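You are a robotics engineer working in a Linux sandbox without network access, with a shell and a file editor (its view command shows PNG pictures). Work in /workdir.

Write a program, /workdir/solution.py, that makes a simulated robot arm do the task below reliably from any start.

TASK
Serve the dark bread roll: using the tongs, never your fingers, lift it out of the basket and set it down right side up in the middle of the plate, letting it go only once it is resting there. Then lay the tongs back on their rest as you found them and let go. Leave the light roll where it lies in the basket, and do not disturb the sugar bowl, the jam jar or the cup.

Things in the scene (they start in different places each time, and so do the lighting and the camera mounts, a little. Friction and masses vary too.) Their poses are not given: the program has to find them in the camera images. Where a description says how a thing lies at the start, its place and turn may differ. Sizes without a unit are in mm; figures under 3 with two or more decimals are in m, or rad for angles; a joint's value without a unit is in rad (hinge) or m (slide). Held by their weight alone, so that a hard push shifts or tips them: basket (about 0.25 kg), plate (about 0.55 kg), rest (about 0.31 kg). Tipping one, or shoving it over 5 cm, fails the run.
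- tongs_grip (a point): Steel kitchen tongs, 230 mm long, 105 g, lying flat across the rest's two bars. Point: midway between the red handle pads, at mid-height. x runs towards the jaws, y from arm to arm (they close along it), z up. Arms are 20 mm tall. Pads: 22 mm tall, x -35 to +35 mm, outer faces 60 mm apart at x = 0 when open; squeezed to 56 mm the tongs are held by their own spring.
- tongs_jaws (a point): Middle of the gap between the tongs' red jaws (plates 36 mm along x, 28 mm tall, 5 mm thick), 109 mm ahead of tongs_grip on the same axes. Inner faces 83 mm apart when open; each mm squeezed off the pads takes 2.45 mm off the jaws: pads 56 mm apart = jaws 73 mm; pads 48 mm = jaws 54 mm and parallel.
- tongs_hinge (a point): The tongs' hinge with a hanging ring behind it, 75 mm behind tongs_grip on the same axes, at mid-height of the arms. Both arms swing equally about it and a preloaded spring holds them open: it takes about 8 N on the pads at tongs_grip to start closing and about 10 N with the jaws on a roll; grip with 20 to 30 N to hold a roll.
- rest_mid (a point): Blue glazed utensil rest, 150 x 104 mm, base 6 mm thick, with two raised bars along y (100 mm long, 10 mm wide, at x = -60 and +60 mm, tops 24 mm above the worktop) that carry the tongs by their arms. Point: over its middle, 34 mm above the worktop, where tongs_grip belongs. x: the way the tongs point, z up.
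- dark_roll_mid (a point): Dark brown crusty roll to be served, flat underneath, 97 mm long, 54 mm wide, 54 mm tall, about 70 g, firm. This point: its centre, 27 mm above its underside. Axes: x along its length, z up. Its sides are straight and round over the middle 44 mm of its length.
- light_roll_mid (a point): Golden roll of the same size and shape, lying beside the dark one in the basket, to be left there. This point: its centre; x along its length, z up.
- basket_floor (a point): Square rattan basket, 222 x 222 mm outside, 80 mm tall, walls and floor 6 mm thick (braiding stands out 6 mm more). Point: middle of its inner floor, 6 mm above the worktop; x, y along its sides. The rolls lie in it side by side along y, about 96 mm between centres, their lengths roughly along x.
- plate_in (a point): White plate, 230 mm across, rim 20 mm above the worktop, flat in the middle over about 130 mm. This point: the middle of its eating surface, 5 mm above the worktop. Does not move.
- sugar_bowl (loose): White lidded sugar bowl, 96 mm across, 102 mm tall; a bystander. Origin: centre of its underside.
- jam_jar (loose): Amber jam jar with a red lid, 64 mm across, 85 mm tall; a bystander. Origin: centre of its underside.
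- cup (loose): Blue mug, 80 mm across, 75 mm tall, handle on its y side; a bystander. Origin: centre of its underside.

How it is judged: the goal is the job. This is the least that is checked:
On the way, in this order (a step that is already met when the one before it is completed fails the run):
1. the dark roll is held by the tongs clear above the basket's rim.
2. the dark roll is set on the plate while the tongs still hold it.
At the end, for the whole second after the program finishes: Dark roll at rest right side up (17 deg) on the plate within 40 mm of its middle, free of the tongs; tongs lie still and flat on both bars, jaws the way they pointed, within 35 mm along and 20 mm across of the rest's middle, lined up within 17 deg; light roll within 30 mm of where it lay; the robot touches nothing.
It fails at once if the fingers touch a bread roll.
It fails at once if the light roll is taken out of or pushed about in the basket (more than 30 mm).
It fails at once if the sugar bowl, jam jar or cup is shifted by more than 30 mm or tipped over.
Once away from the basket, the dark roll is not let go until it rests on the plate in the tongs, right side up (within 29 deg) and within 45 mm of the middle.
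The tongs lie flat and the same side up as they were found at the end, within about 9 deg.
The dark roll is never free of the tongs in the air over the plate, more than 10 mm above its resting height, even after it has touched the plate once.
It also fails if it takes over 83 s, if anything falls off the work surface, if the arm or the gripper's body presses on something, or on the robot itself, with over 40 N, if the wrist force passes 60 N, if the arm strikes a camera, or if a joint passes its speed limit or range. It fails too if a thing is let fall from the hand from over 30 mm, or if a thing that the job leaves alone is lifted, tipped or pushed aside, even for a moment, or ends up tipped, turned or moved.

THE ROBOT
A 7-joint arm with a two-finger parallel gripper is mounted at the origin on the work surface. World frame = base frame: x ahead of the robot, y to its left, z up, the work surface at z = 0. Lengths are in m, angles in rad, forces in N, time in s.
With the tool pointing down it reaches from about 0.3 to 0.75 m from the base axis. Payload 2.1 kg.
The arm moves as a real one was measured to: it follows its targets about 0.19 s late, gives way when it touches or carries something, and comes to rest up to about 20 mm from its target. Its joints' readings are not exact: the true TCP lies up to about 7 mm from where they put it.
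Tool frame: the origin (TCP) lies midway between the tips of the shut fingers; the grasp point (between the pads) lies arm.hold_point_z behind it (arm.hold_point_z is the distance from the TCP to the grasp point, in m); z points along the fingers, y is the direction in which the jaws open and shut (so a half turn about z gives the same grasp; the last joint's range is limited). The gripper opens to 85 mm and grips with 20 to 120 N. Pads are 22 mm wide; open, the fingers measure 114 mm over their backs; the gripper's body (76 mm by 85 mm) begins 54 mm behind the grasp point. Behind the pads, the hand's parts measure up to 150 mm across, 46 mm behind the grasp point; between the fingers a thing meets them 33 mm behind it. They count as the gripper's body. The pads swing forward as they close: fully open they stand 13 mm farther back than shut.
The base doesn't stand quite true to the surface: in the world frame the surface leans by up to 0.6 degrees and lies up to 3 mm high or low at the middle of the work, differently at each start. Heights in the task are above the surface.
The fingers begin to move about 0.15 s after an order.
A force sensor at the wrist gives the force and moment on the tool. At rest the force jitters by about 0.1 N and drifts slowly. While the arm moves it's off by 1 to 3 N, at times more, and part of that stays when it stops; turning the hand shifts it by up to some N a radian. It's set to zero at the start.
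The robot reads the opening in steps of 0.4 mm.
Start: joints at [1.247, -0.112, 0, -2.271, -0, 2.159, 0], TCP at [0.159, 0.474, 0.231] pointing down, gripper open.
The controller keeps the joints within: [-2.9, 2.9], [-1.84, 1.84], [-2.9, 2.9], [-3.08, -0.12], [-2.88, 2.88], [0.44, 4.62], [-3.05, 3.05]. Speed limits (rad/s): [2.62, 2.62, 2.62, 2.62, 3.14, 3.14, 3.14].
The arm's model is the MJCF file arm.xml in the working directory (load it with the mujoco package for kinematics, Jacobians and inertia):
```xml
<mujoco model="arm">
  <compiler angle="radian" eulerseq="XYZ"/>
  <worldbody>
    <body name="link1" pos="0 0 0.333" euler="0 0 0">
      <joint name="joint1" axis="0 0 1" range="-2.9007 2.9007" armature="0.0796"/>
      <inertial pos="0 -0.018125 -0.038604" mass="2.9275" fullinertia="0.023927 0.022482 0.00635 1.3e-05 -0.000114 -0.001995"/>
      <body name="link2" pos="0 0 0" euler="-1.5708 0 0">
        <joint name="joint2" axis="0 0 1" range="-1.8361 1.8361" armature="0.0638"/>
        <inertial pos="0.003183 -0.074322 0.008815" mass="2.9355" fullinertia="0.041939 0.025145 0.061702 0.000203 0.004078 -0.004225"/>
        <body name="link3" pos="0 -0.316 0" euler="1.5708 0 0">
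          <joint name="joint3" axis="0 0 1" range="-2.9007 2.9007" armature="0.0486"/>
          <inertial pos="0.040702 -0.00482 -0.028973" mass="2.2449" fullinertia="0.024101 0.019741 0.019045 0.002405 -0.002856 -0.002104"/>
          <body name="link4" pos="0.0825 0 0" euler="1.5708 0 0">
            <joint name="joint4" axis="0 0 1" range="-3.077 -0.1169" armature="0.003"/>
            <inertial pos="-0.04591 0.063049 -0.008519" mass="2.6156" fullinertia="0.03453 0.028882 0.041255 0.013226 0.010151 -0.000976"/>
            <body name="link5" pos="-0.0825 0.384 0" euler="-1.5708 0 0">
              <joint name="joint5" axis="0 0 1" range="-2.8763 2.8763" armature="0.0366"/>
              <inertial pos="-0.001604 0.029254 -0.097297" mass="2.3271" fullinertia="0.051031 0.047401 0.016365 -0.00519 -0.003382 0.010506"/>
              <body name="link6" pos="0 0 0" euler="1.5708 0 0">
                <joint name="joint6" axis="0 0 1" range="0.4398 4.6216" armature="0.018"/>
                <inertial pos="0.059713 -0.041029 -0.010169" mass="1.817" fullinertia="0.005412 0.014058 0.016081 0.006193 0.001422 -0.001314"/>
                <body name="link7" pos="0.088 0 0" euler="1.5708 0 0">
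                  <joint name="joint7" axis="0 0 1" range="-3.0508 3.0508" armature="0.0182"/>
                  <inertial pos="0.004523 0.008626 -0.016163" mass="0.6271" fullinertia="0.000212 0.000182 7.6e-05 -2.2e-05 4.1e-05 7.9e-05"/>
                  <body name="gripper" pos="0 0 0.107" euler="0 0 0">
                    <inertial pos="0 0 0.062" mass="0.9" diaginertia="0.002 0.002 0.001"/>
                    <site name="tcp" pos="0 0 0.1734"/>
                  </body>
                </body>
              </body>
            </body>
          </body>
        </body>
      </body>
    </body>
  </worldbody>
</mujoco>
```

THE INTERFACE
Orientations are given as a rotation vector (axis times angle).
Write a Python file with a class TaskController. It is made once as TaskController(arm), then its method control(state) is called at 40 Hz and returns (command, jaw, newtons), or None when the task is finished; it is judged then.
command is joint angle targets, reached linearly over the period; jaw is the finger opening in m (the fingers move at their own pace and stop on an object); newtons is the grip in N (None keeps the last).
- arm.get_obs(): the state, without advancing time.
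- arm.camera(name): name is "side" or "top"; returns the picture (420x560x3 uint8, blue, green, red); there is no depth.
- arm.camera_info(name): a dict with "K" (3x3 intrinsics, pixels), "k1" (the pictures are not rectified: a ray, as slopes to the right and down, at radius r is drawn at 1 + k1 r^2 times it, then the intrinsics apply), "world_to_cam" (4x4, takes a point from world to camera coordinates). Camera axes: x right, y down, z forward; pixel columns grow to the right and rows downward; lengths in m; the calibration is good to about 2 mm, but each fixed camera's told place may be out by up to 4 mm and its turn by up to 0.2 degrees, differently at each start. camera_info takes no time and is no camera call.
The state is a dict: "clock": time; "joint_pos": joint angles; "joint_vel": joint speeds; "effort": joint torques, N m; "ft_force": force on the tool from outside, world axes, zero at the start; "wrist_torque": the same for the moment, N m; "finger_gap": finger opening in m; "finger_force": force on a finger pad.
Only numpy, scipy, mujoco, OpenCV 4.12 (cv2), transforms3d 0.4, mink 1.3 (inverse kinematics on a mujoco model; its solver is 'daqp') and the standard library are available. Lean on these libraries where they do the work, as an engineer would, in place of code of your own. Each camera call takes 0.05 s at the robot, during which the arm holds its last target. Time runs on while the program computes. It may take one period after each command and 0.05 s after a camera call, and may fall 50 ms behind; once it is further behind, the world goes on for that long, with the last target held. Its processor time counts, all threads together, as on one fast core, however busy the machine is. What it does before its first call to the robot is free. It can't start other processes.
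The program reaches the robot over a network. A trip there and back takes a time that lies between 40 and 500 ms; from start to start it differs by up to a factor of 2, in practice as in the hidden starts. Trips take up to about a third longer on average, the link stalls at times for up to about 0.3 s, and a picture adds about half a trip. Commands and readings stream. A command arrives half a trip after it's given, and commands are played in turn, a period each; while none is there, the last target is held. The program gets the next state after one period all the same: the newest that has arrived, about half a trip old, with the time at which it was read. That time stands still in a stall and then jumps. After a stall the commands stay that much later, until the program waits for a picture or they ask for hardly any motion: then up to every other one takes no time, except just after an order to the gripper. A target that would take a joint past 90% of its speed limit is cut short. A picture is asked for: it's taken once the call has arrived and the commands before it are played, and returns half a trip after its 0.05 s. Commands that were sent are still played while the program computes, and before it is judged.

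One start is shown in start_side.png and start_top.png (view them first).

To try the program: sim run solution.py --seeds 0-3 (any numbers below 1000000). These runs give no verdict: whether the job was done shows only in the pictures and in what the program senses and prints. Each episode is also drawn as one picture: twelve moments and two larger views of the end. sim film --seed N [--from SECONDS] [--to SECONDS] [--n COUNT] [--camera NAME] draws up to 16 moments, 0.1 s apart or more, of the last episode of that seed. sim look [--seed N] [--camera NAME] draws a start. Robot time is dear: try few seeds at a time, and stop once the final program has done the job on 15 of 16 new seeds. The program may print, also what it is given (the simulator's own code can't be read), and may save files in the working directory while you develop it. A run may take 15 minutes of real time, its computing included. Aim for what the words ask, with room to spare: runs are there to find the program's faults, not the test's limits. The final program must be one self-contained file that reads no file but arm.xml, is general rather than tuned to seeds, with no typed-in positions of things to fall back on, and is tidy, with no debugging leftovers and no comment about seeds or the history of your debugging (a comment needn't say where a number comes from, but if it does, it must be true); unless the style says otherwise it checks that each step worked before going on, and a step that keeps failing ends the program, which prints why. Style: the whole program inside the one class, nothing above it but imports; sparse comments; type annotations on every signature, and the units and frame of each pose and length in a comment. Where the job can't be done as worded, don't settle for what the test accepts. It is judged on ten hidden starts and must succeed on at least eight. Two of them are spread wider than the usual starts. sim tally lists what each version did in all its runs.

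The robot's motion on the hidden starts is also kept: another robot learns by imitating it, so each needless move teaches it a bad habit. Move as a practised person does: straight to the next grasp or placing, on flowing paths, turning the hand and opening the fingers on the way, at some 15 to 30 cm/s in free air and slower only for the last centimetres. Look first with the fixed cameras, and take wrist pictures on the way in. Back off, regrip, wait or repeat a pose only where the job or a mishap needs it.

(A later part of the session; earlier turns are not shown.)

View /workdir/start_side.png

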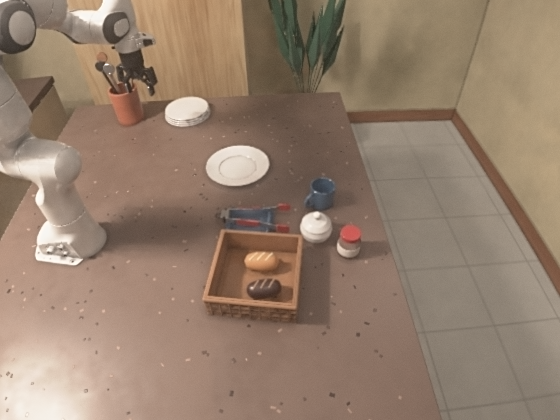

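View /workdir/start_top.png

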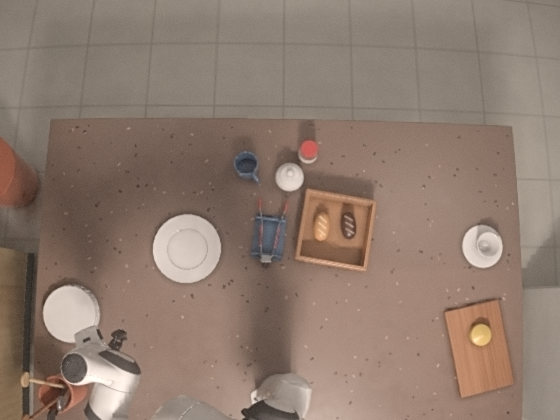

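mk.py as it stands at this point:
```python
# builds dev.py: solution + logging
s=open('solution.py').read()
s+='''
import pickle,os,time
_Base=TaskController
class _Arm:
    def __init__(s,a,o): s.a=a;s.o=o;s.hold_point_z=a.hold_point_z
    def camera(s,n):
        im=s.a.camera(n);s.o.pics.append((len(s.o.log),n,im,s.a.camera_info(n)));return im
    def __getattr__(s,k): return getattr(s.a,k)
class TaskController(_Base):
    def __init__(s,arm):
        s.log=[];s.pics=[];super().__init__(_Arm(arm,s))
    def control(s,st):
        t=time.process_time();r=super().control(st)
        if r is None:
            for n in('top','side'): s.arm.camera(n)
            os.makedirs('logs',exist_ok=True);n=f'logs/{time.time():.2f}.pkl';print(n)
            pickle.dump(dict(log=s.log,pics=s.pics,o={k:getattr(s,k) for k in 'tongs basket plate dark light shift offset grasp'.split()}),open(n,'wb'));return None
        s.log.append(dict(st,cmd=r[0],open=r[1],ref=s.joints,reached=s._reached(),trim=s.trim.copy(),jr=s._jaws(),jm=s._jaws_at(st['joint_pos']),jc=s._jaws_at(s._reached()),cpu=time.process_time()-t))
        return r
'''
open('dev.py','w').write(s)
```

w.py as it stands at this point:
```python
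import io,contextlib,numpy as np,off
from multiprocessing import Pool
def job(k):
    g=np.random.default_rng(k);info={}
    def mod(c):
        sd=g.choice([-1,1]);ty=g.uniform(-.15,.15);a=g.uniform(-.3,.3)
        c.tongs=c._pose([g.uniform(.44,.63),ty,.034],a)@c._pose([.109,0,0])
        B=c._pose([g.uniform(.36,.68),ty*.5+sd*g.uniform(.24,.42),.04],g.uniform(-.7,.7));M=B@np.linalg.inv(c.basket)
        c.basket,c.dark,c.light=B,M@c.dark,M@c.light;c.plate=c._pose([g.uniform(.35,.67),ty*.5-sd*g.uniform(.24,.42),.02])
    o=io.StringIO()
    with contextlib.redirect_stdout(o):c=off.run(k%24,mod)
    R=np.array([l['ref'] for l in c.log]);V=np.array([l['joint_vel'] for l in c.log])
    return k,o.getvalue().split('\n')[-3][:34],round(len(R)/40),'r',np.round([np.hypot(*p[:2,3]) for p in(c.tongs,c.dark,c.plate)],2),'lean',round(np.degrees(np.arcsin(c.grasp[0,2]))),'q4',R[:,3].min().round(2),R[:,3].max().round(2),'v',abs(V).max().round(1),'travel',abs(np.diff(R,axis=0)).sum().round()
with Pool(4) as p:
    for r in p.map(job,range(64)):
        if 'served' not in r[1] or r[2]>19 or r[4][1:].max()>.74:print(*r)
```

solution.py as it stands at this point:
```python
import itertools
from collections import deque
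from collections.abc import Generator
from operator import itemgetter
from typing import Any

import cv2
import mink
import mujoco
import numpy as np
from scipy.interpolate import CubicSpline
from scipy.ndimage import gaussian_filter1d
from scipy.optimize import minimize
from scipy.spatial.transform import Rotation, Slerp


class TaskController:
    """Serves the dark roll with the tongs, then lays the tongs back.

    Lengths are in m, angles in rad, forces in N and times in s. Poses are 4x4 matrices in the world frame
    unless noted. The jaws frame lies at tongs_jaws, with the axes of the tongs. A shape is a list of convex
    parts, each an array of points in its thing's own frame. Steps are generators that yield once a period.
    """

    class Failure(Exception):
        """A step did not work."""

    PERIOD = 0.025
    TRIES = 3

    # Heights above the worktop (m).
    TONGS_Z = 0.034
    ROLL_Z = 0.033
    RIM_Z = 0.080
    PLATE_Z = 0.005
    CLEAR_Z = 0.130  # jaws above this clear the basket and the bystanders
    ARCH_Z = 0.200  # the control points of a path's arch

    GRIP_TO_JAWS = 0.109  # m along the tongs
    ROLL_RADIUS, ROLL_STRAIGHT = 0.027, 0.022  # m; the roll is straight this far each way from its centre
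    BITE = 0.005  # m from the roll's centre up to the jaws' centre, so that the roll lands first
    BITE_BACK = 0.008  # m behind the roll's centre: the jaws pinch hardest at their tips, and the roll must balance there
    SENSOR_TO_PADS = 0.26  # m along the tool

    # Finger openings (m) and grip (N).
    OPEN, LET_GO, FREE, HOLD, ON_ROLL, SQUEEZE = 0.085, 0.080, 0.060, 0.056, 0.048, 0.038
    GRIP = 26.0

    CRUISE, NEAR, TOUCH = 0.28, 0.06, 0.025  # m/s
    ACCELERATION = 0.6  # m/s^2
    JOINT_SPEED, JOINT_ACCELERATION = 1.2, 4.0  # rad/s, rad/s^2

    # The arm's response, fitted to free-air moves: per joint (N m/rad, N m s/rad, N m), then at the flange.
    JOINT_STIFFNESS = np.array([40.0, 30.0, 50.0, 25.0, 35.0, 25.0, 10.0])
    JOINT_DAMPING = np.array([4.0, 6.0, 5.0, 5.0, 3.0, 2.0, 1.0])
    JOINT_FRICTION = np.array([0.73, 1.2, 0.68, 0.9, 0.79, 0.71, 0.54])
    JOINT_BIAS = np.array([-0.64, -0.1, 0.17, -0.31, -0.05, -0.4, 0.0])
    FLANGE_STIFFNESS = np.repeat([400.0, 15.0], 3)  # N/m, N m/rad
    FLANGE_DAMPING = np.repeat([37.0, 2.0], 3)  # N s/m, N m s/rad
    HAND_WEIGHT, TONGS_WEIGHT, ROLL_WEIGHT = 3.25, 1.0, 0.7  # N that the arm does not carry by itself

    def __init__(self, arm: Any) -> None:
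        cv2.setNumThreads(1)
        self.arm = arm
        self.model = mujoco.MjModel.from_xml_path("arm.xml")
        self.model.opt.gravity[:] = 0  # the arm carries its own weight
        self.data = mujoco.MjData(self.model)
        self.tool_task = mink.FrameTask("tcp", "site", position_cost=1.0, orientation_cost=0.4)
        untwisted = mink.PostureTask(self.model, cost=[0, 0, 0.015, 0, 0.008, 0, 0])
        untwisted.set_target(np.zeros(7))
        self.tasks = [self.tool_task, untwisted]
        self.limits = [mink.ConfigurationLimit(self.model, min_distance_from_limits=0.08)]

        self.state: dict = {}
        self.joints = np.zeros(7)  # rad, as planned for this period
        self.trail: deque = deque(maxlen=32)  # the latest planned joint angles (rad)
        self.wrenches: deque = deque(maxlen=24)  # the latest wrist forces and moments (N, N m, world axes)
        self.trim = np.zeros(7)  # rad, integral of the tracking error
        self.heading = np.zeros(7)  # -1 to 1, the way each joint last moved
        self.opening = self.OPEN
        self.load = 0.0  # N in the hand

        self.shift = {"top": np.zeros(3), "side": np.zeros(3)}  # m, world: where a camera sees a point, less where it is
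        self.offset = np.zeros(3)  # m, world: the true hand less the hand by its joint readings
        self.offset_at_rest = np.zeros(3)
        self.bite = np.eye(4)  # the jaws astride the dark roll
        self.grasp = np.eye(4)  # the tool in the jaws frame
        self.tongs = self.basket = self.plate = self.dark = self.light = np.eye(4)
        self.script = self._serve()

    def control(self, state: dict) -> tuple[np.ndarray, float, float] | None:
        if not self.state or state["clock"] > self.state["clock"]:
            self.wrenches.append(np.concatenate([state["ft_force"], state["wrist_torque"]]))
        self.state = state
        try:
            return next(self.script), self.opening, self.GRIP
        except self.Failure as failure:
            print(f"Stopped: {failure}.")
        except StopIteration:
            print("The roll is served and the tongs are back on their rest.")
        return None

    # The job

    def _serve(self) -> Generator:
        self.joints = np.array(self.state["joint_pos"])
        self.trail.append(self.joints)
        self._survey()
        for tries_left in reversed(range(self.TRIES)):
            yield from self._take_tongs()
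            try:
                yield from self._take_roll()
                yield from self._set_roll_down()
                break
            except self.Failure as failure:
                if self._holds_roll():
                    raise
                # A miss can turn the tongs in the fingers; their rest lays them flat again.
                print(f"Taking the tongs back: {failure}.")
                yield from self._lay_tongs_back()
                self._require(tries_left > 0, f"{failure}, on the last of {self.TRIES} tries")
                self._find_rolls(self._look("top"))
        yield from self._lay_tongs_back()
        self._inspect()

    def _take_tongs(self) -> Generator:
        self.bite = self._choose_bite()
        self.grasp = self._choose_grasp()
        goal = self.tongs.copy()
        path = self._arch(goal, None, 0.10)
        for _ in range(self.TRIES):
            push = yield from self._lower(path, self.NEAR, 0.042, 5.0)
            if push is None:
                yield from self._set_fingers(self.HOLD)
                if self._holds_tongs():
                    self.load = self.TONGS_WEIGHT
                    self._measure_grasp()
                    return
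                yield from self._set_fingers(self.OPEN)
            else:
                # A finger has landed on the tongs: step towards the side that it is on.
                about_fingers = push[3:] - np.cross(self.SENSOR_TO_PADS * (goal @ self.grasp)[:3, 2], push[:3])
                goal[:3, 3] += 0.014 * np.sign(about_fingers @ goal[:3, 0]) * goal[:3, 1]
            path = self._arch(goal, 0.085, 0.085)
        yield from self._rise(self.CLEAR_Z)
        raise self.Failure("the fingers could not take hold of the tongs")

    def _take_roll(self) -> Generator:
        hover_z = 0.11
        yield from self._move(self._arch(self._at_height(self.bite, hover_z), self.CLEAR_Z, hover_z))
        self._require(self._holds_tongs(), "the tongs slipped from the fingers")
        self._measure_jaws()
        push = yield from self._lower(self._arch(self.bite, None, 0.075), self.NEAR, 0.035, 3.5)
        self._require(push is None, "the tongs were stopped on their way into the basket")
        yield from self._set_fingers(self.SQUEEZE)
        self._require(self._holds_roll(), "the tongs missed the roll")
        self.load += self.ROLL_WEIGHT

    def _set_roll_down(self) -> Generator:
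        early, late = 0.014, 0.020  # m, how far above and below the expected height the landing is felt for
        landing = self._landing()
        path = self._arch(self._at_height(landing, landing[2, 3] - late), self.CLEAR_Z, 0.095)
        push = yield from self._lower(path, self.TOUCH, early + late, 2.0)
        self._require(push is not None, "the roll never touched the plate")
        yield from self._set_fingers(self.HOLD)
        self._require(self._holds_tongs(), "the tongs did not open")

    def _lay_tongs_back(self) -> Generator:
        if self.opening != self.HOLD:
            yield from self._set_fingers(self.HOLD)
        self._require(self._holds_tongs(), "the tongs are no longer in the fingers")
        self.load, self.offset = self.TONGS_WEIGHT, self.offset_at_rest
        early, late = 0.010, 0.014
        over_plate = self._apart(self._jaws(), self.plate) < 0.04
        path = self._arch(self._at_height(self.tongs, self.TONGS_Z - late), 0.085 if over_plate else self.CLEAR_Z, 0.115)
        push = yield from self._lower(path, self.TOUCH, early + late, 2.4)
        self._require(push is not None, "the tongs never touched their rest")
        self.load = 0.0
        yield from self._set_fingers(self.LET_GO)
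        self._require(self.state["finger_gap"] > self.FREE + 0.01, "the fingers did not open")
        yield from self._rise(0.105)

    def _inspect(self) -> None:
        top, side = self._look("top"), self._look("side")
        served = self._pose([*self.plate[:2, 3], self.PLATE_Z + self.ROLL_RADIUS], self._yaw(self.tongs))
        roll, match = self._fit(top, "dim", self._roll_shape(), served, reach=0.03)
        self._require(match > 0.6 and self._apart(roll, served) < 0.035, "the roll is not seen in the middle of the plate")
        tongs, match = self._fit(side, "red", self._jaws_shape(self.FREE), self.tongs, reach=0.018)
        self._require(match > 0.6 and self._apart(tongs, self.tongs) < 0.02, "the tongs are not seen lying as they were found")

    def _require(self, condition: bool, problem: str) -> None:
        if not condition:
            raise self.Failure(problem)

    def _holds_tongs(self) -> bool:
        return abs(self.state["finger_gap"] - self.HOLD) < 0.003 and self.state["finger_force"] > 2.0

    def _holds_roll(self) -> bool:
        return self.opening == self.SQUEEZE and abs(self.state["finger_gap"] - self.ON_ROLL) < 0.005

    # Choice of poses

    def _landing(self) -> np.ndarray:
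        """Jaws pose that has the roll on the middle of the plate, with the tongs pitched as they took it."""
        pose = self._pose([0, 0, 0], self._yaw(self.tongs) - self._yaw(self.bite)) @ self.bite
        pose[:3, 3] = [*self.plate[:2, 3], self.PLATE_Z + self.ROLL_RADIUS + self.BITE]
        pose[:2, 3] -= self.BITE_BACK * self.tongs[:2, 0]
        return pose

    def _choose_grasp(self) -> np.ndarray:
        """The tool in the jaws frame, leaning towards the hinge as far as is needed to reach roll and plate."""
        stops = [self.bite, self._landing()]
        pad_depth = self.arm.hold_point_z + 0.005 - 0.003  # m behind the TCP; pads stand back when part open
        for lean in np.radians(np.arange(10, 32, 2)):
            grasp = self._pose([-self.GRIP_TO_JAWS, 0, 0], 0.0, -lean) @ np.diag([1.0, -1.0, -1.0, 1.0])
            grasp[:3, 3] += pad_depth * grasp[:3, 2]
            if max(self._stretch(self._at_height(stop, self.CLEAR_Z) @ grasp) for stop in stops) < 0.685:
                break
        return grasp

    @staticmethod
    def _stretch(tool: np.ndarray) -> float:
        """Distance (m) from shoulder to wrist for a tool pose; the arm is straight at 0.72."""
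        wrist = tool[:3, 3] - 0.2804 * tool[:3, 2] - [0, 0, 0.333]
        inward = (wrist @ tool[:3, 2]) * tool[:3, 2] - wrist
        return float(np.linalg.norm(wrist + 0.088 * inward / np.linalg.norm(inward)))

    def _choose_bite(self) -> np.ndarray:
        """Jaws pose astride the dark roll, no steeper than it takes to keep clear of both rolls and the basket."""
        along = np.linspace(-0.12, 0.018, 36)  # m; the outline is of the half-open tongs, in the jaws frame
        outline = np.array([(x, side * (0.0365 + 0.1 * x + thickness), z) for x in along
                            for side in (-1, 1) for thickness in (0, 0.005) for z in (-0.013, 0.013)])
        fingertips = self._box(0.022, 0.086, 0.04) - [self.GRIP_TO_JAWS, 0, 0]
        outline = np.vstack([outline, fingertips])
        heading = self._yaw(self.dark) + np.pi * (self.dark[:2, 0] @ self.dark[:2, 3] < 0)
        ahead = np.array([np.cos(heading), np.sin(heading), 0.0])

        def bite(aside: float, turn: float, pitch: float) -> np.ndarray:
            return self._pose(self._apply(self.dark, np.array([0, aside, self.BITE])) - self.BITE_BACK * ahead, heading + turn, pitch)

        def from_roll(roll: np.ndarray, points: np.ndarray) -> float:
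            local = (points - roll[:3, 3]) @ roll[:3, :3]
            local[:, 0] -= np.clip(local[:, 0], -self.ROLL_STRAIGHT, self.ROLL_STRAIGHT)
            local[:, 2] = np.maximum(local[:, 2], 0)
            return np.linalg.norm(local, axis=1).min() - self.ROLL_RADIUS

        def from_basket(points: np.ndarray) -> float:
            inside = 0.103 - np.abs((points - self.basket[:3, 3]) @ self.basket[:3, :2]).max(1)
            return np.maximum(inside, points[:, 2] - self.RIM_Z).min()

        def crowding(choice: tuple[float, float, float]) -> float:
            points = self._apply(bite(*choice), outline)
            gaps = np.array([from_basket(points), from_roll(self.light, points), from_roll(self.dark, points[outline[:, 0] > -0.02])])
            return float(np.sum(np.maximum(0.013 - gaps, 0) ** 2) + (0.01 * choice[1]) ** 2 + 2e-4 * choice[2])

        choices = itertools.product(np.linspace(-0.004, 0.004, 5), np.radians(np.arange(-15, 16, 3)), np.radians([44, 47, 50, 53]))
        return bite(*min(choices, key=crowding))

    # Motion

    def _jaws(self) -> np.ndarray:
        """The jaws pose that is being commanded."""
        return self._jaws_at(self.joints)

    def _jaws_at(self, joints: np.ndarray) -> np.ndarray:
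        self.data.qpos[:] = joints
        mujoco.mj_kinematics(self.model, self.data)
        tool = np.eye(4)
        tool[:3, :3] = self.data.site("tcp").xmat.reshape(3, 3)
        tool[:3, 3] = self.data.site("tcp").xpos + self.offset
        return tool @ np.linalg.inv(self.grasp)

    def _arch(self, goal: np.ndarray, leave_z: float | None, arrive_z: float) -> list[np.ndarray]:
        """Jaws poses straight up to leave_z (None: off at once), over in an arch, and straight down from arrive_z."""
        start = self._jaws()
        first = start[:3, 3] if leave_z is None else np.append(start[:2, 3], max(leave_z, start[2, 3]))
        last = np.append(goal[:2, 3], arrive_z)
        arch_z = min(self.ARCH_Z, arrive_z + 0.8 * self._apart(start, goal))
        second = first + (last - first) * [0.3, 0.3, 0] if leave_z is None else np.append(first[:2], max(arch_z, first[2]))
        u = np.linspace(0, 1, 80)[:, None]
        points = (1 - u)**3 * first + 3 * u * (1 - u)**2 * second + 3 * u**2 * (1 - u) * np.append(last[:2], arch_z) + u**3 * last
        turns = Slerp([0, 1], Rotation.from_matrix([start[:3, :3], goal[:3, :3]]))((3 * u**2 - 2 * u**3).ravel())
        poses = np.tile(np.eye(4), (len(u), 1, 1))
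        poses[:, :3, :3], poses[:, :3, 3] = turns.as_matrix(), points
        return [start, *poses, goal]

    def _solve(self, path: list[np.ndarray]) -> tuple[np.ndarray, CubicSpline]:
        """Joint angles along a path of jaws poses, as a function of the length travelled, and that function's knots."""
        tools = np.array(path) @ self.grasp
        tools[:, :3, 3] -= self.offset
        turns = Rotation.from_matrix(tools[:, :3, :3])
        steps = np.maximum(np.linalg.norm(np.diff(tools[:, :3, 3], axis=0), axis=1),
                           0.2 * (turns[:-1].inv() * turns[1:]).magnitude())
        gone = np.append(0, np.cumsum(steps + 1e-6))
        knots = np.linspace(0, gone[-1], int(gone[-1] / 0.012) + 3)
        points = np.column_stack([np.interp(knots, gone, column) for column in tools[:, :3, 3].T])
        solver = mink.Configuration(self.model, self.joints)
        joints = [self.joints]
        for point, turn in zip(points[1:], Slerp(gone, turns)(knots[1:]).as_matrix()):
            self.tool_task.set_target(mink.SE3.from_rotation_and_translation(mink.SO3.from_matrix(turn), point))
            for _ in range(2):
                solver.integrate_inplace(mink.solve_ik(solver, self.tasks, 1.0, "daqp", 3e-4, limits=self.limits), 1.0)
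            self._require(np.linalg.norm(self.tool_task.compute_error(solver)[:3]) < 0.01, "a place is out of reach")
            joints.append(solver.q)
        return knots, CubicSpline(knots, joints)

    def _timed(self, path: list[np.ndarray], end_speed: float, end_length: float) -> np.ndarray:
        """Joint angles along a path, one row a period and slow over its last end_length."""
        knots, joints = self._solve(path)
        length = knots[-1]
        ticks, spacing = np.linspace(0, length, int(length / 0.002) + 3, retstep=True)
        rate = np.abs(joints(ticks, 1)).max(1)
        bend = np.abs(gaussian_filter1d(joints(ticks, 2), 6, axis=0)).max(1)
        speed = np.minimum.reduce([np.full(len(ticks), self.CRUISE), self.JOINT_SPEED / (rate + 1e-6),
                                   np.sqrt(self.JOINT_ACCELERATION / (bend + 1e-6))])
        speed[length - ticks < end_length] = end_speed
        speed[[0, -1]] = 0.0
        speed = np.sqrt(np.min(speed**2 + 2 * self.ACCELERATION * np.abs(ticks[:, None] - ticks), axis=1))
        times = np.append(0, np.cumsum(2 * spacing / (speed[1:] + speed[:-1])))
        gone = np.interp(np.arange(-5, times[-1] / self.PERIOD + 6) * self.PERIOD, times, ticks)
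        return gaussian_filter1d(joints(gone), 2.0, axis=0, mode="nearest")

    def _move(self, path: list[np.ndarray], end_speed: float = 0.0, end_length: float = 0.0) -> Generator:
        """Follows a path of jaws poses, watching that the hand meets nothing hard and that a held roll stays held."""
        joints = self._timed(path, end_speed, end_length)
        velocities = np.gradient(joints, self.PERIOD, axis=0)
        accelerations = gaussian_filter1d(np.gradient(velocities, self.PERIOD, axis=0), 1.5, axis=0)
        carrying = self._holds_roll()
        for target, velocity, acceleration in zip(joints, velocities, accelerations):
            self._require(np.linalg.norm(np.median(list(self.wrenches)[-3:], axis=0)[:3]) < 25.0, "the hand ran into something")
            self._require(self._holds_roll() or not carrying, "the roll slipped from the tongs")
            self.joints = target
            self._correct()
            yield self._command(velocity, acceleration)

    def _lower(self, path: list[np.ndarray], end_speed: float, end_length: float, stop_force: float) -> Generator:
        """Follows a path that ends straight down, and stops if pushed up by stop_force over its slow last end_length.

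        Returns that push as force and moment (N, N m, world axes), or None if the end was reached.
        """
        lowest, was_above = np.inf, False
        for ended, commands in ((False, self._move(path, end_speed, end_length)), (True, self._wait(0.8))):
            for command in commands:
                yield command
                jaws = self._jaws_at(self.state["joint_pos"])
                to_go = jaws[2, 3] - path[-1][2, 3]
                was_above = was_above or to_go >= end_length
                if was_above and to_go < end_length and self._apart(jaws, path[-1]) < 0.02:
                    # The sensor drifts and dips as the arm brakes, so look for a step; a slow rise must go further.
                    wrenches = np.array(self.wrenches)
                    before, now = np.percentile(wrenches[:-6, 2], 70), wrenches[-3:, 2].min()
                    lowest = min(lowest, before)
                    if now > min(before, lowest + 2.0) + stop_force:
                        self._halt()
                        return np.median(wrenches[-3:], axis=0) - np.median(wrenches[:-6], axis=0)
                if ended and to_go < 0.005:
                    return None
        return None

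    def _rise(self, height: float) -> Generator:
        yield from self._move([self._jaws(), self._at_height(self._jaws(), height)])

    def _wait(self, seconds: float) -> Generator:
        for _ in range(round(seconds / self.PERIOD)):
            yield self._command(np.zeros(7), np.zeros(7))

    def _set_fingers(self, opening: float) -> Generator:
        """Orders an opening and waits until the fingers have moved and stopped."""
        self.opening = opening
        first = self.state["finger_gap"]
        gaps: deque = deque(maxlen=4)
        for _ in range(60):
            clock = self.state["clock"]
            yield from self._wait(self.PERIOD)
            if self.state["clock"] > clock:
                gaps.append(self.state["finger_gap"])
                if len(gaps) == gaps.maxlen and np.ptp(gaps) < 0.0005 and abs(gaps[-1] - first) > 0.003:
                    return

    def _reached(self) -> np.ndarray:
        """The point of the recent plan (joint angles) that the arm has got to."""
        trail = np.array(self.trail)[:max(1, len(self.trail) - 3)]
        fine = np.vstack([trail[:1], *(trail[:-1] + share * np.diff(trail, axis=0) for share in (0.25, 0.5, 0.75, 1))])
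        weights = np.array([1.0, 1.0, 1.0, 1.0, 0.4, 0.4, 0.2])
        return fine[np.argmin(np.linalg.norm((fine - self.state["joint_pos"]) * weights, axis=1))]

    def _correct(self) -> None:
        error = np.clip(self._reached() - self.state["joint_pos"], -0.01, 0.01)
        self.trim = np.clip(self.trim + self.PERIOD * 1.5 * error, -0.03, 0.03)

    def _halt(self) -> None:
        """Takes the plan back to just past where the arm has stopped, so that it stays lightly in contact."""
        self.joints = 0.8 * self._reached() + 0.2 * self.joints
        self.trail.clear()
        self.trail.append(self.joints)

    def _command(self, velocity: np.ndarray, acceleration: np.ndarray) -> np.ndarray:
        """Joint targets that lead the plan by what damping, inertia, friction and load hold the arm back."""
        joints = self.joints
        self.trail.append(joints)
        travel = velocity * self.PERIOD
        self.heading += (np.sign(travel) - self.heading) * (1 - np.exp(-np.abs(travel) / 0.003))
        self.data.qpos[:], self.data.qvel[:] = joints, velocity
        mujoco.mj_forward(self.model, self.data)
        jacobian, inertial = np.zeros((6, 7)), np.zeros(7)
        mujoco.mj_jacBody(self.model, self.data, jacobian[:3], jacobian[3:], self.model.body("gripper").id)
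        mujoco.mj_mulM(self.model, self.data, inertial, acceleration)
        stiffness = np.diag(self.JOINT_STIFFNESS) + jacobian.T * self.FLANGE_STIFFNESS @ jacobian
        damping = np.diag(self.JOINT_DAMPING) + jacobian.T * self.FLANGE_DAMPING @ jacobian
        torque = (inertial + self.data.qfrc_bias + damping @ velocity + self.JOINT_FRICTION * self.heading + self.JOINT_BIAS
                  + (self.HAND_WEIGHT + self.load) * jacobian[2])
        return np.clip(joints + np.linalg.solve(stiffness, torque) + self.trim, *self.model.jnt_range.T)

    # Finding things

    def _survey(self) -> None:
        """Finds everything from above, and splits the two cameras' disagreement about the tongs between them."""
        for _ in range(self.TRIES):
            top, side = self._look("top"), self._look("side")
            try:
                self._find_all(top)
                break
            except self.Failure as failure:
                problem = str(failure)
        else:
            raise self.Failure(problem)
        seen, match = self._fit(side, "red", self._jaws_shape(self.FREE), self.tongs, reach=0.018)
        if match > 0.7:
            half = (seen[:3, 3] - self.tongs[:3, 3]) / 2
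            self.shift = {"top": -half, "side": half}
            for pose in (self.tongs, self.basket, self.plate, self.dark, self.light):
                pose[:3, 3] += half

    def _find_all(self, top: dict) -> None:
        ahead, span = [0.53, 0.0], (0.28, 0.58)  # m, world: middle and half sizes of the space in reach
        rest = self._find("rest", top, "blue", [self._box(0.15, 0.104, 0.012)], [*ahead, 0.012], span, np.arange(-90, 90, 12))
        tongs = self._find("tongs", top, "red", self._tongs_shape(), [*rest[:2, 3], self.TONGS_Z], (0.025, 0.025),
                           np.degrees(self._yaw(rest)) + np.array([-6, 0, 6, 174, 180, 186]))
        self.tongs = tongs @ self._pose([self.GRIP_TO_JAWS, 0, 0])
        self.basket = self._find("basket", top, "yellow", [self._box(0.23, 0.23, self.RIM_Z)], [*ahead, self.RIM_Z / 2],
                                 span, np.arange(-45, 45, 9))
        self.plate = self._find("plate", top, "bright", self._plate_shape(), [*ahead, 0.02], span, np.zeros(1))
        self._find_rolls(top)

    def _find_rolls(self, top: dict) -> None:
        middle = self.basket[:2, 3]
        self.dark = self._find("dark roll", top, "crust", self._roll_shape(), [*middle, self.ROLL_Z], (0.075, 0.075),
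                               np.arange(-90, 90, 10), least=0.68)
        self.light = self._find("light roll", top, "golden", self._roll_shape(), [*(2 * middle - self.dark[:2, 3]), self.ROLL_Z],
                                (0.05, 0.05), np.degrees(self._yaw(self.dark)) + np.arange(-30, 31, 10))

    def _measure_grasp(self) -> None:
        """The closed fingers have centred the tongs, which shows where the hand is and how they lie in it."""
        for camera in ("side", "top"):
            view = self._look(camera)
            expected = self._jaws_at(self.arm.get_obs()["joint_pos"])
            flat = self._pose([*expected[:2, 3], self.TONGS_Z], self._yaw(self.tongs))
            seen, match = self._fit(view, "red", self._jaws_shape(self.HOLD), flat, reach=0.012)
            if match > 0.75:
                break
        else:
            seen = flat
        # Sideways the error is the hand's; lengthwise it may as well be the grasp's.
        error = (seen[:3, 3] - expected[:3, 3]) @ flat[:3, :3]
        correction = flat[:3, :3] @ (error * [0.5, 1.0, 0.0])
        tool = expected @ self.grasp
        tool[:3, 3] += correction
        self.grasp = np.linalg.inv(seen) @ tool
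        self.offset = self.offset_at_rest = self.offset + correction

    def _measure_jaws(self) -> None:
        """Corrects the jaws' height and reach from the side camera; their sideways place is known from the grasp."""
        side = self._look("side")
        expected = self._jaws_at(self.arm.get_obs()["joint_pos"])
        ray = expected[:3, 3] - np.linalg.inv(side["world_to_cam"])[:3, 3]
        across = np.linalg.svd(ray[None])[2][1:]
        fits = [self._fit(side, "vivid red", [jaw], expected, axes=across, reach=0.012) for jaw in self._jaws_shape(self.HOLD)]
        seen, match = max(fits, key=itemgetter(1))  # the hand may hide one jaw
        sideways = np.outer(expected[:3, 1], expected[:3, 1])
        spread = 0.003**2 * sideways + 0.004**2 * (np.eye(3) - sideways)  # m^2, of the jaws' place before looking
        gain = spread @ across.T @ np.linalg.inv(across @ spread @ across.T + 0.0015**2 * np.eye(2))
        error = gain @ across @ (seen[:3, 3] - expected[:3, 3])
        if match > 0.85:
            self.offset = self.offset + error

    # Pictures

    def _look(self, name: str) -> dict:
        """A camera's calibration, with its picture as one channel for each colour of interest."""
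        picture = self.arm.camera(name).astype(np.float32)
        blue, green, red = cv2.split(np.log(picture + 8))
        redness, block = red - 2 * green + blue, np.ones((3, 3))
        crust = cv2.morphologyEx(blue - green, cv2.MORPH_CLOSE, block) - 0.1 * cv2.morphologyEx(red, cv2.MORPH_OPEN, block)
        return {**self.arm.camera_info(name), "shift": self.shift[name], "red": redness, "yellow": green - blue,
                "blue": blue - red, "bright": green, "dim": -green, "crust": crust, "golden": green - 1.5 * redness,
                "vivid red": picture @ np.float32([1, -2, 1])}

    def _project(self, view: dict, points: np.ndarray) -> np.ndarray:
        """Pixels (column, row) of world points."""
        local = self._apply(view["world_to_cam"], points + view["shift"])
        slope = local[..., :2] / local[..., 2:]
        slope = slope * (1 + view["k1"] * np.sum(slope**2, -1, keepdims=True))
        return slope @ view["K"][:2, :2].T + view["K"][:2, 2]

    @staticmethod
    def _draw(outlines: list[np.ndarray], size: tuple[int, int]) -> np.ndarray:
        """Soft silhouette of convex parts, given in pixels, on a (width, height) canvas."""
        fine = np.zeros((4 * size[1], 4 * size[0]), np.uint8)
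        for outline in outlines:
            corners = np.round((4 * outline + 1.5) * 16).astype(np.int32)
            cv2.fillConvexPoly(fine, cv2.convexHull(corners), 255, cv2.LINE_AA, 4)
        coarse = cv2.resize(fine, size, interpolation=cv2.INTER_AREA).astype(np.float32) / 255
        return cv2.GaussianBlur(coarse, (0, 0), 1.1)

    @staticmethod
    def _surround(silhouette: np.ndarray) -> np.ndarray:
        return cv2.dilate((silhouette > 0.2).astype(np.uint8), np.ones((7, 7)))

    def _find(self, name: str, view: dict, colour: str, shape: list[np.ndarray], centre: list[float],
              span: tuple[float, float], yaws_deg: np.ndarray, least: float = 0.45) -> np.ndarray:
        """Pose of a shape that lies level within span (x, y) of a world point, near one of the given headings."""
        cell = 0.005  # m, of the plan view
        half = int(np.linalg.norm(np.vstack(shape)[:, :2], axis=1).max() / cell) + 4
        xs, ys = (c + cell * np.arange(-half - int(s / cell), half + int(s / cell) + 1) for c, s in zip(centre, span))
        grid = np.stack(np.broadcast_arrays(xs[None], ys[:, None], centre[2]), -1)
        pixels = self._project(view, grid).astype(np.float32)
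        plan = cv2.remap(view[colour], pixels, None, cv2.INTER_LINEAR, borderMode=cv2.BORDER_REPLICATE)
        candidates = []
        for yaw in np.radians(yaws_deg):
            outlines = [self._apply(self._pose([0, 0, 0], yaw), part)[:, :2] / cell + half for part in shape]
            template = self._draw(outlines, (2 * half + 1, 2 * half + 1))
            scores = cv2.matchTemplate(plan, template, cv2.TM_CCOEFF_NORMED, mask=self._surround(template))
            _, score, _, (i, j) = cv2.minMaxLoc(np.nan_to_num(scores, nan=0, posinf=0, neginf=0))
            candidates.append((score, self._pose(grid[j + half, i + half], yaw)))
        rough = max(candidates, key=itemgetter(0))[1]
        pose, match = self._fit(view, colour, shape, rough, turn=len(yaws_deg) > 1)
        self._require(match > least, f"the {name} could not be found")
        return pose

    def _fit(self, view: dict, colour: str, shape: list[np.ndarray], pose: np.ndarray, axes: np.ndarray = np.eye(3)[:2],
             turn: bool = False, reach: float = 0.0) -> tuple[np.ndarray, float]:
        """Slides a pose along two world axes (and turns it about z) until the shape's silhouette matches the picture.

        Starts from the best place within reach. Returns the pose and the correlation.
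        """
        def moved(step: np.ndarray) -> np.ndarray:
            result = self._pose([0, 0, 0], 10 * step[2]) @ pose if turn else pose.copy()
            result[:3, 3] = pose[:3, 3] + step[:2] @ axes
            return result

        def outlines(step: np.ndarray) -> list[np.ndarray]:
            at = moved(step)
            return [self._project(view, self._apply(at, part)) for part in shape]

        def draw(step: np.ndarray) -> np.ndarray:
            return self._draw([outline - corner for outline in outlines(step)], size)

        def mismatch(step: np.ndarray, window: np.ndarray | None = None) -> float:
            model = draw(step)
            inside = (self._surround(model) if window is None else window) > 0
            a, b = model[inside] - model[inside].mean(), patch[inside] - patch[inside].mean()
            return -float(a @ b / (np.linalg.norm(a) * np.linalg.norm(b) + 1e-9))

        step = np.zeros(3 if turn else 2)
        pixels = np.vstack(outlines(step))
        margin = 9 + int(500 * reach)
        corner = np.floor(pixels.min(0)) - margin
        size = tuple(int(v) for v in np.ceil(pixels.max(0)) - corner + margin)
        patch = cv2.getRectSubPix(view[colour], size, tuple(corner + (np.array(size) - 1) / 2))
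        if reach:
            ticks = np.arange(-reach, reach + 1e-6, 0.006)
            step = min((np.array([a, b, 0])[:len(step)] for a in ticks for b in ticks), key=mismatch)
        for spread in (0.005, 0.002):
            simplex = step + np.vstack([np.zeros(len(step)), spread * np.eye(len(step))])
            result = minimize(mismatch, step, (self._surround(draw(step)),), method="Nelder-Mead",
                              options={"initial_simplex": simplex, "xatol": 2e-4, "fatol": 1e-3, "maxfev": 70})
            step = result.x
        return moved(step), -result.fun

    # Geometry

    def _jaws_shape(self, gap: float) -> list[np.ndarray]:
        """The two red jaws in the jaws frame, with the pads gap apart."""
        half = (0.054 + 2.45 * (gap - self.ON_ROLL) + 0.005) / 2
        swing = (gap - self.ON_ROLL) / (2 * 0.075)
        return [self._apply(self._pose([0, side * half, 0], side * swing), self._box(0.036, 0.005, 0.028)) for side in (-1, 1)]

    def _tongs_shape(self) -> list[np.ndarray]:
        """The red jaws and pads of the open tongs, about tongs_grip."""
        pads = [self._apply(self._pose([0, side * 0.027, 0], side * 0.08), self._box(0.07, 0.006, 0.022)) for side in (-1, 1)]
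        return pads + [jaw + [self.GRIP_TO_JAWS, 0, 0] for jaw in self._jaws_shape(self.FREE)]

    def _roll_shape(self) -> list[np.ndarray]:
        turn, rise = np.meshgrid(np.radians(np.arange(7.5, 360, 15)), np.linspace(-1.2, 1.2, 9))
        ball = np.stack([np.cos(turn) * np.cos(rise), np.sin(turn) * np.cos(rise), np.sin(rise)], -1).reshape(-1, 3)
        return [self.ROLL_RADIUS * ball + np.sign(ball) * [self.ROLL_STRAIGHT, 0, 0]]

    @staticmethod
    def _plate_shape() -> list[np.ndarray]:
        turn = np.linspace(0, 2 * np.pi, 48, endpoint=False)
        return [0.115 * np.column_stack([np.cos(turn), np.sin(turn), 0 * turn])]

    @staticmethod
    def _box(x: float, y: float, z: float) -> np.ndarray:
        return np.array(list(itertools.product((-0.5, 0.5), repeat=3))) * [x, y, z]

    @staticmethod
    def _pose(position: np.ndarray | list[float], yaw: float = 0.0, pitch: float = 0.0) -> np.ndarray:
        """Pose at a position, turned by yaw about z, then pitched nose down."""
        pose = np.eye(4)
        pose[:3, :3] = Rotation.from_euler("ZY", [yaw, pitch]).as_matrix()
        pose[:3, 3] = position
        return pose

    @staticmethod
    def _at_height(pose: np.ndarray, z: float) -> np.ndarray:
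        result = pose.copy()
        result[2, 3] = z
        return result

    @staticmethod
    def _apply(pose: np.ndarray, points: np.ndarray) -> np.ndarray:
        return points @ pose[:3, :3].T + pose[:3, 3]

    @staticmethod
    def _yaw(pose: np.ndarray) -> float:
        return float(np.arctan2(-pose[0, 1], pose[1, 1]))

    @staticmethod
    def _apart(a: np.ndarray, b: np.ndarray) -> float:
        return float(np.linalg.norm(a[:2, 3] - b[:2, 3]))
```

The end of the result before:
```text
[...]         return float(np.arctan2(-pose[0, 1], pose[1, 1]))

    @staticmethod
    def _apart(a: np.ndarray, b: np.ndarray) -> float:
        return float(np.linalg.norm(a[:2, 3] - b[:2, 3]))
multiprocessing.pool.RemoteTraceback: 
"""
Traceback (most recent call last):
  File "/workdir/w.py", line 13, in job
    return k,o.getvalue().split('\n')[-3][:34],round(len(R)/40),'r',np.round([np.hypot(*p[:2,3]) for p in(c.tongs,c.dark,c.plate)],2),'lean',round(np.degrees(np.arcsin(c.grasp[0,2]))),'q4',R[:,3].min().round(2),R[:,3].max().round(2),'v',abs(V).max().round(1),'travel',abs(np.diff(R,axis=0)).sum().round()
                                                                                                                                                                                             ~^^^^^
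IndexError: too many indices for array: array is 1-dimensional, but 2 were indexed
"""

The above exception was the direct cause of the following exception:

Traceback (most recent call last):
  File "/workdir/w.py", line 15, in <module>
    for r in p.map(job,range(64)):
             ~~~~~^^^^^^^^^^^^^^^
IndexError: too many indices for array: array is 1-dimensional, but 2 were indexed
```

```bash
cd /workdir; sed -i "s/^    R=np.array/    if not c.log:return k,o.getvalue()[:40],99,'r',np.round([np.hypot(*p[:2,3]) for p in(c.tongs,c.dark,c.plate)],2),round(np.degrees(np.arcsin(c.grasp[0,2])))\n&/" w.py; OMP_NUM_THREADS=1 python w.py; rm -r logs
```

```text
0 Stopped: the tongs never touched t 9 r [0.56 0.76 0.69] lean 28 q4 -3.0 -2.27 v 1.2 travel 19.0
6 The roll is served and the tongs a 21 r [0.62 0.82 0.57] lean 30 q4 -2.92 -0.47 v 1.2 travel 30.0
8 The roll is served and the tongs a 19 r [0.71 0.77 0.5 ] lean 30 q4 -2.62 -1.14 v 1.2 travel 31.0
9 The roll is served and the tongs a 20 r [0.7  0.78 0.68] lean 30 q4 -2.77 -0.97 v 1.2 travel 35.0
10 The roll is served and the tongs a 20 r [0.58 0.55 0.72] lean 26 q4 -2.95 -1.16 v 1.2 travel 35.0
18 The roll is served and the tongs a 20 r [0.57 0.74 0.61] lean 24 q4 -2.91 -1.14 v 1.2 travel 36.0
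20 The roll is served and the tongs a 21 r [0.65 0.59 0.76] lean 28 q4 -2.84 -1.2 v 1.2 travel 37.0
27 Stopped: a place is out of reach.
logs/1 99 r [0.61 0.76 0.49] 30
30 The roll is served and the tongs a 21 r [0.66 0.77 0.49] lean 28 q4 -2.83 -1.11 v 1.2 travel 38.0
34 The roll is served and the tongs a 20 r [0.68 0.64 0.75] lean 30 q4 -2.71 -1.0 v 1.2 travel 34.0
35 The roll is served and the tongs a 20 r [0.73 0.47 0.74] lean 30 q4 -2.67 -1.12 v 1.2 travel 34.0
40 The roll is served and the tongs a 22 r [0.56 0.75 0.56] lean 22 q4 -2.88 -1.12 v 1.2 travel 40.0
44 The roll is served and the tongs a 20 r [0.74 0.59 0.61] lean 10 q4 -2.62 -1.72 v 0.8 travel 21.0
47 Stopped: a place is out of reach.
logs/1 99 r [0.57 0.69 0.73] 30
49 The roll is served and the tongs a 19 r [0.67 0.66 0.75] lean 26 q4 -2.75 -1.21 v 1.2 travel 28.0
62 The roll is served and the tongs a 19 r [0.61 0.66 0.76] lean 28 q4 -2.84 -1.21 v 1.2 travel 24.0
```

```bash
cd /workdir; python - <<'E'
s=open('solution.py').read()
def cut(a,b,new):
    global s
    i=s.index(a);j=s.index(b,i);s=s[:i]+new+s[j:]
def rep(a,b):
    global s
    assert a in s,a
    s=s.replace(a,b)
cut("    def _landing(","    def _choose_bite(",'''    def _choose_landing(self) -> np.ndarray:
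        """Jaws pose that has the roll on the middle of the plate, headed as on the rest unless that is too far a reach."""
        bearing = np.arctan2(self.plate[1, 3], self.plate[0, 3])
        inwards = np.sign(self._yaw(self.tongs) - bearing)
        for yaw in self._yaw(self.tongs) + inwards * np.radians(np.arange(0, 50, 5)):
            pose = self._pose([0, 0, 0], yaw - self._yaw(self.bite)) @ self.bite
            pose[:2, 3] = self.plate[:2, 3] - self.BITE_BACK * np.array([np.cos(yaw), np.sin(yaw)])
            if self._stretch(self._at_height(pose, self.CLEAR_Z) @ self.grasp) < self.LONGEST:
                break
        return self._at_height(pose, self.PLATE_Z + self.ROLL_RADIUS + self.BITE)

    def _choose_grasp(self) -> np.ndarray:
        """The tool in the jaws frame, leaning towards the hinge as far as is needed to reach the roll."""
        pad_depth = self.arm.hold_point_z + 0.002  # m behind the TCP, at the tongs' mid-height
        for lean in np.radians(np.arange(10, 32, 2)):
            grasp = self._pose([-self.GRIP_TO_JAWS, 0, 0], 0.0, -lean) @ np.diag([1.0, -1.0, -1.0, 1.0])
            grasp[:3, 3] += pad_depth * grasp[:3, 2]
            within_reach = self._stretch(self._at_height(self.bite, self.CLEAR_Z) @ grasp) < self.LONGEST
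            if within_reach or self._stretch(self._at_height(self.tongs, 0.1) @ grasp) < self.SHORTEST:
                break
        return grasp

    @staticmethod
    def _stretch(tool: np.ndarray) -> float:
        """Rough distance (m) from shoulder to wrist for a tool pose."""
        wrist = tool[:3, 3] - 0.2804 * tool[:3, 2] - [0, 0, 0.333]
        inward = (wrist @ tool[:3, 2]) * tool[:3, 2] - wrist
        return float(np.linalg.norm(wrist + 0.088 * inward / np.linalg.norm(inward)))

''')
rep("landing = self._landing()","landing = self._choose_landing()")
rep("    SENSOR_TO_PADS = 0.26  # m along the tool\n","    SENSOR_TO_PADS = 0.26  # m along the tool\n    SHORTEST, LONGEST = 0.275, 0.685  # m from shoulder to wrist, the span that the arm works well in\n")
rep("  # m behind the roll's centre: the jaws pinch hardest at their tips, and the roll must balance there","  # m behind the roll's centre; held further forward, the roll can tip up and slip out")
rep("            for _ in range(2):\n                solver","            for _ in range(3):\n                solver")
rep('"daqp", 3e-4','"daqp", 5e-4')
rep("The arm's response, fitted to free-air moves: per joint (N m/rad, N m s/rad, N m), then at the flange.","The arm's response, estimated from logged moves: per joint (N m/rad, N m s/rad, N m, N m), then at the flange.")
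rep("        early, late = 0.010, 0.014\n","        early, late = 0.010, 0.014  # m, as for the roll\n")
rep("        hover_z = 0.11\n","        hover_z = 0.11  # m, where the side camera sees the jaws over the rim\n")
rep("        self.offset_at_rest = np.zeros(3)\n","        self.offset_at_rest = np.zeros(3)  # m, world: the same, as measured at the rest\n")
rep("        self.tongs = self.basket = self.plate = self.dark = self.light = np.eye(4)\n","        self.tongs = np.eye(4)  # the jaws as they were found\n        self.basket = self.plate = self.dark = self.light = np.eye(4)\n")
rep('''            return self._pose(self._apply(self.dark, np.array([0, aside, self.BITE])) - self.BITE_BACK * ahead, heading + turn, pitch)
''','''            place = self._apply(self.dark, np.array([0, aside, self.BITE])) - self.BITE_BACK * ahead
            return self._pose(place, heading + turn, pitch)
''')
rep('''            gaps = np.array([from_basket(points), from_roll(self.light, points), from_roll(self.dark, points[outline[:, 0] > -0.02])])
''','''            jaws = points[outline[:, 0] > -0.02]
            gaps = np.array([from_basket(points), from_roll(self.light, points), from_roll(self.dark, jaws)])
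''')
rep('''        choices = itertools.product(np.linspace(-0.004, 0.004, 5), np.radians(np.arange(-15, 16, 3)), np.radians([44, 47, 50, 53]))
''','''        choices = itertools.product(np.linspace(-0.004, 0.004, 5), np.radians(np.arange(-15, 16, 3)),
                                    np.radians([44, 47, 50, 53]))
''')
rep("Corrects the jaws' height and reach from the side camera; their sideways place is known from the grasp.","Corrects the jaws' place from the side camera, trusting the grasp most for where they are sideways.")
rep('''        torque = (inertial + self.data.qfrc_bias + damping @ velocity + self.JOINT_FRICTION * self.heading + self.JOINT_BIAS
                  + (self''','''        torque = (inertial + self.data.qfrc_bias + damping @ velocity + self.JOINT_FRICTION * self.heading
                  + self.JOINT_BIAS + (self''')
open('solution.py','w').write(s)
E
python mk.py; OMP_NUM_THREADS=1 python w.py; OMP_NUM_THREADS=1 python off.py 'range(24)' | cut -c1-14,60-; rm -r logs; awk 'length>125' solution.py
```

```text
0 The roll is served and the tongs a 22 r [0.56 0.76 0.69] lean 22 q4 -3.0 -0.88 v 1.2 travel 42.0
6 The roll is served and the tongs a 21 r [0.62 0.82 0.57] lean 30 q4 -2.92 -0.46 v 1.2 travel 30.0
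8 The roll is served and the tongs a 19 r [0.71 0.77 0.5 ] lean 30 q4 -2.62 -1.14 v 1.2 travel 31.0
9 The roll is served and the tongs a 20 r [0.7  0.78 0.68] lean 30 q4 -2.77 -0.97 v 1.2 travel 34.0
18 The roll is served and the tongs a 20 r [0.57 0.74 0.61] lean 24 q4 -2.91 -1.14 v 1.2 travel 36.0
20 The roll is served and the tongs a 19 r [0.65 0.59 0.76] lean 10 q4 -2.71 -0.74 v 1.2 travel 24.0
27 The roll is served and the tongs a 22 r [0.61 0.76 0.49] lean 30 q4 -2.96 -0.87 v 1.2 travel 42.0
30 The roll is served and the tongs a 21 r [0.66 0.77 0.49] lean 28 q4 -2.83 -1.11 v 1.2 travel 38.0
34 The roll is served and the tongs a 19 r [0.68 0.64 0.75] lean 10 q4 -2.56 -1.13 v 1.0 travel 22.0
40 The roll is served and the tongs a 22 r [0.56 0.75 0.56] lean 22 q4 -2.88 -1.11 v 1.2 travel 41.0
44 The roll is served and the tongs a 20 r [0.74 0.59 0.61] lean 10 q4 -2.62 -1.72 v 0.8 travel 21.0
47 The roll is served and the tongs a 21 r [0.57 0.69 0.73] lean 24 q4 -2.88 -1.13 v 1.2 travel 39.0
49 The roll is served and the tongs a 18 r [0.67 0.66 0.75] lean 10 q4 -2.63 -1.07 v 1.1 travel 21.0
62 The roll is served and the tongs a 19 r [0.61 0.66 0.76] lean 10 q4 -2.66 -0.91 v 1.2 travel 22.0
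0 17.875 ['log.45 2.85 v [0.7 1.  0.1 1.5 0.4 1.4 1.3] cpu [0.522 0.029 0.02  0.001]
1 18.625 ['log.52 3.02 v [0.7 1.3 0.3 1.9 0.5 1.1 1.5] cpu [0.504 0.036 0.021 0.001]
2 16.9 ['logs/6 2.91 v [0.7 1.3 0.1 1.7 0.5 1.3 1.3] cpu [0.454 0.019 0.016 0.001]
3 16.9 ['logs/3 3.01 v [0.7 1.3 0.3 1.6 0.5 1.3 1.3] cpu [0.421 0.021 0.019 0.001]
4 18.075 ['log.39 2.89 v [0.7 1.3 0.2 1.7 0.6 1.3 1.6] cpu [0.416 0.025 0.016 0.001]
5 17.6 ['logs/ 2.89 v [0.7 1.1 0.1 1.4 0.4 1.4 1.2] cpu [0.446 0.028 0.021 0.001]
6 17.875 ['log36 3.19 v [0.7 1.4 0.7 2.1 1.  1.3 1. ] cpu [0.48  0.03  0.02  0.001]
7 16.925 ['log.51 2.95 v [0.7 1.2 0.3 1.4 0.5 1.3 1.3] cpu [0.434 0.023 0.021 0.001]
8 17.35 ['logs37 3.01 v [0.8 1.2 0.3 1.9 0.5 1.4 1.3] cpu [0.419 0.023 0.014 0.001]
9 17.85 ['logs35 3.06 v [0.7 1.3 0.2 2.  0.4 1.3 0.8] cpu [0.519 0.033 0.022 0.001]
10 17.775 ['lo1.19 2.91 v [0.7 1.3 0.3 1.6 0.7 1.2 1.4] cpu [0.408 0.022 0.014 0.   ]
11 18.0 ['logs41 2.98 v [0.7 1.1 0.3 1.5 0.5 1.2 1.2] cpu [0.409 0.025 0.021 0.001]
12 17.125 ['lo1.49 2.94 v [0.7 1.2 0.2 1.5 0.4 1.3 1.2] cpu [0.416 0.031 0.025 0.001]
13 17.125 ['lo1.4 2.86 v [0.6 1.2 0.2 1.7 0.3 1.3 1.2] cpu [0.434 0.026 0.021 0.001]
14 16.975 ['lo.53 2.88 v [0.6 1.  0.2 1.1 0.5 1.3 1.5] cpu [0.481 0.026 0.021 0.001]
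15 17.25 ['log.31 2.91 v [0.7 1.3 0.2 1.7 0.5 1.3 1.4] cpu [0.408 0.028 0.02  0.001]
16 17.35 ['log.49 3.05 v [0.7 1.1 0.2 1.5 0.5 1.3 1.1] cpu [0.46  0.026 0.018 0.001]
17 17.175 ['lo1.54 2.92 v [0.7 0.8 0.1 0.9 0.4 1.3 1.1] cpu [0.469 0.023 0.02  0.001]
18 16.925 ['lo.5 2.96 v [0.7 1.  0.2 1.4 0.5 1.3 1.2] cpu [0.438 0.029 0.019 0.001]
19 17.575 ['lo1.5 2.94 v [0.7 1.1 0.2 1.4 0.4 1.3 0.9] cpu [0.468 0.032 0.025 0.001]
20 17.4 ['logs29 3.03 v [0.7 1.2 0.3 1.9 0.4 1.3 0.9] cpu [0.467 0.034 0.025 0.001]
21 18.6 ['logs44 2.85 v [0.7 1.2 0.1 1.7 0.4 1.2 1.3] cpu [0.495 0.036 0.019 0.001]
22 17.35 ['log4 2.92 v [0.7 1.2 0.2 1.5 0.5 1.3 1.6] cpu [0.473 0.034 0.022 0.001]
23 17.0 ['logs17 3.04 v [0.7 1.2 0.2 1.7 0.6 1.3 1.3] cpu [0.411 0.026 0.014 0.001]
        self._require(match > 0.6 and self._apart(tongs, self.tongs) < 0.02, "the tongs are not seen lying as they were found")
        points = (1 - u)**3 * first + 3 * u * (1 - u)**2 * second + 3 * u**2 * (1 - u) * np.append(last[:2], arch_z) + u**3 * last
            self._require(np.linalg.norm(np.median(list(self.wrenches)[-3:], axis=0)[:3]) < 25.0, "the hand ran into something")
        rest = self._find("rest", top, "blue", [self._box(0.15, 0.104, 0.012)], [*ahead, 0.012], span, np.arange(-90, 90, 12))
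        self.light = self._find("light roll", top, "golden", self._roll_shape(), [*(2 * middle - self.dark[:2, 3]), self.ROLL_Z],
        fits = [self._fit(side, "vivid red", [jaw], expected, axes=across, reach=0.012) for jaw in self._jaws_shape(self.HOLD)]
        return [self._apply(self._pose([0, side * half, 0], side * swing), self._box(0.036, 0.005, 0.028)) for side in (-1, 1)]
        pads = [self._apply(self._pose([0, side * 0.027, 0], side * 0.08), self._box(0.07, 0.006, 0.022)) for side in (-1, 1)]
```

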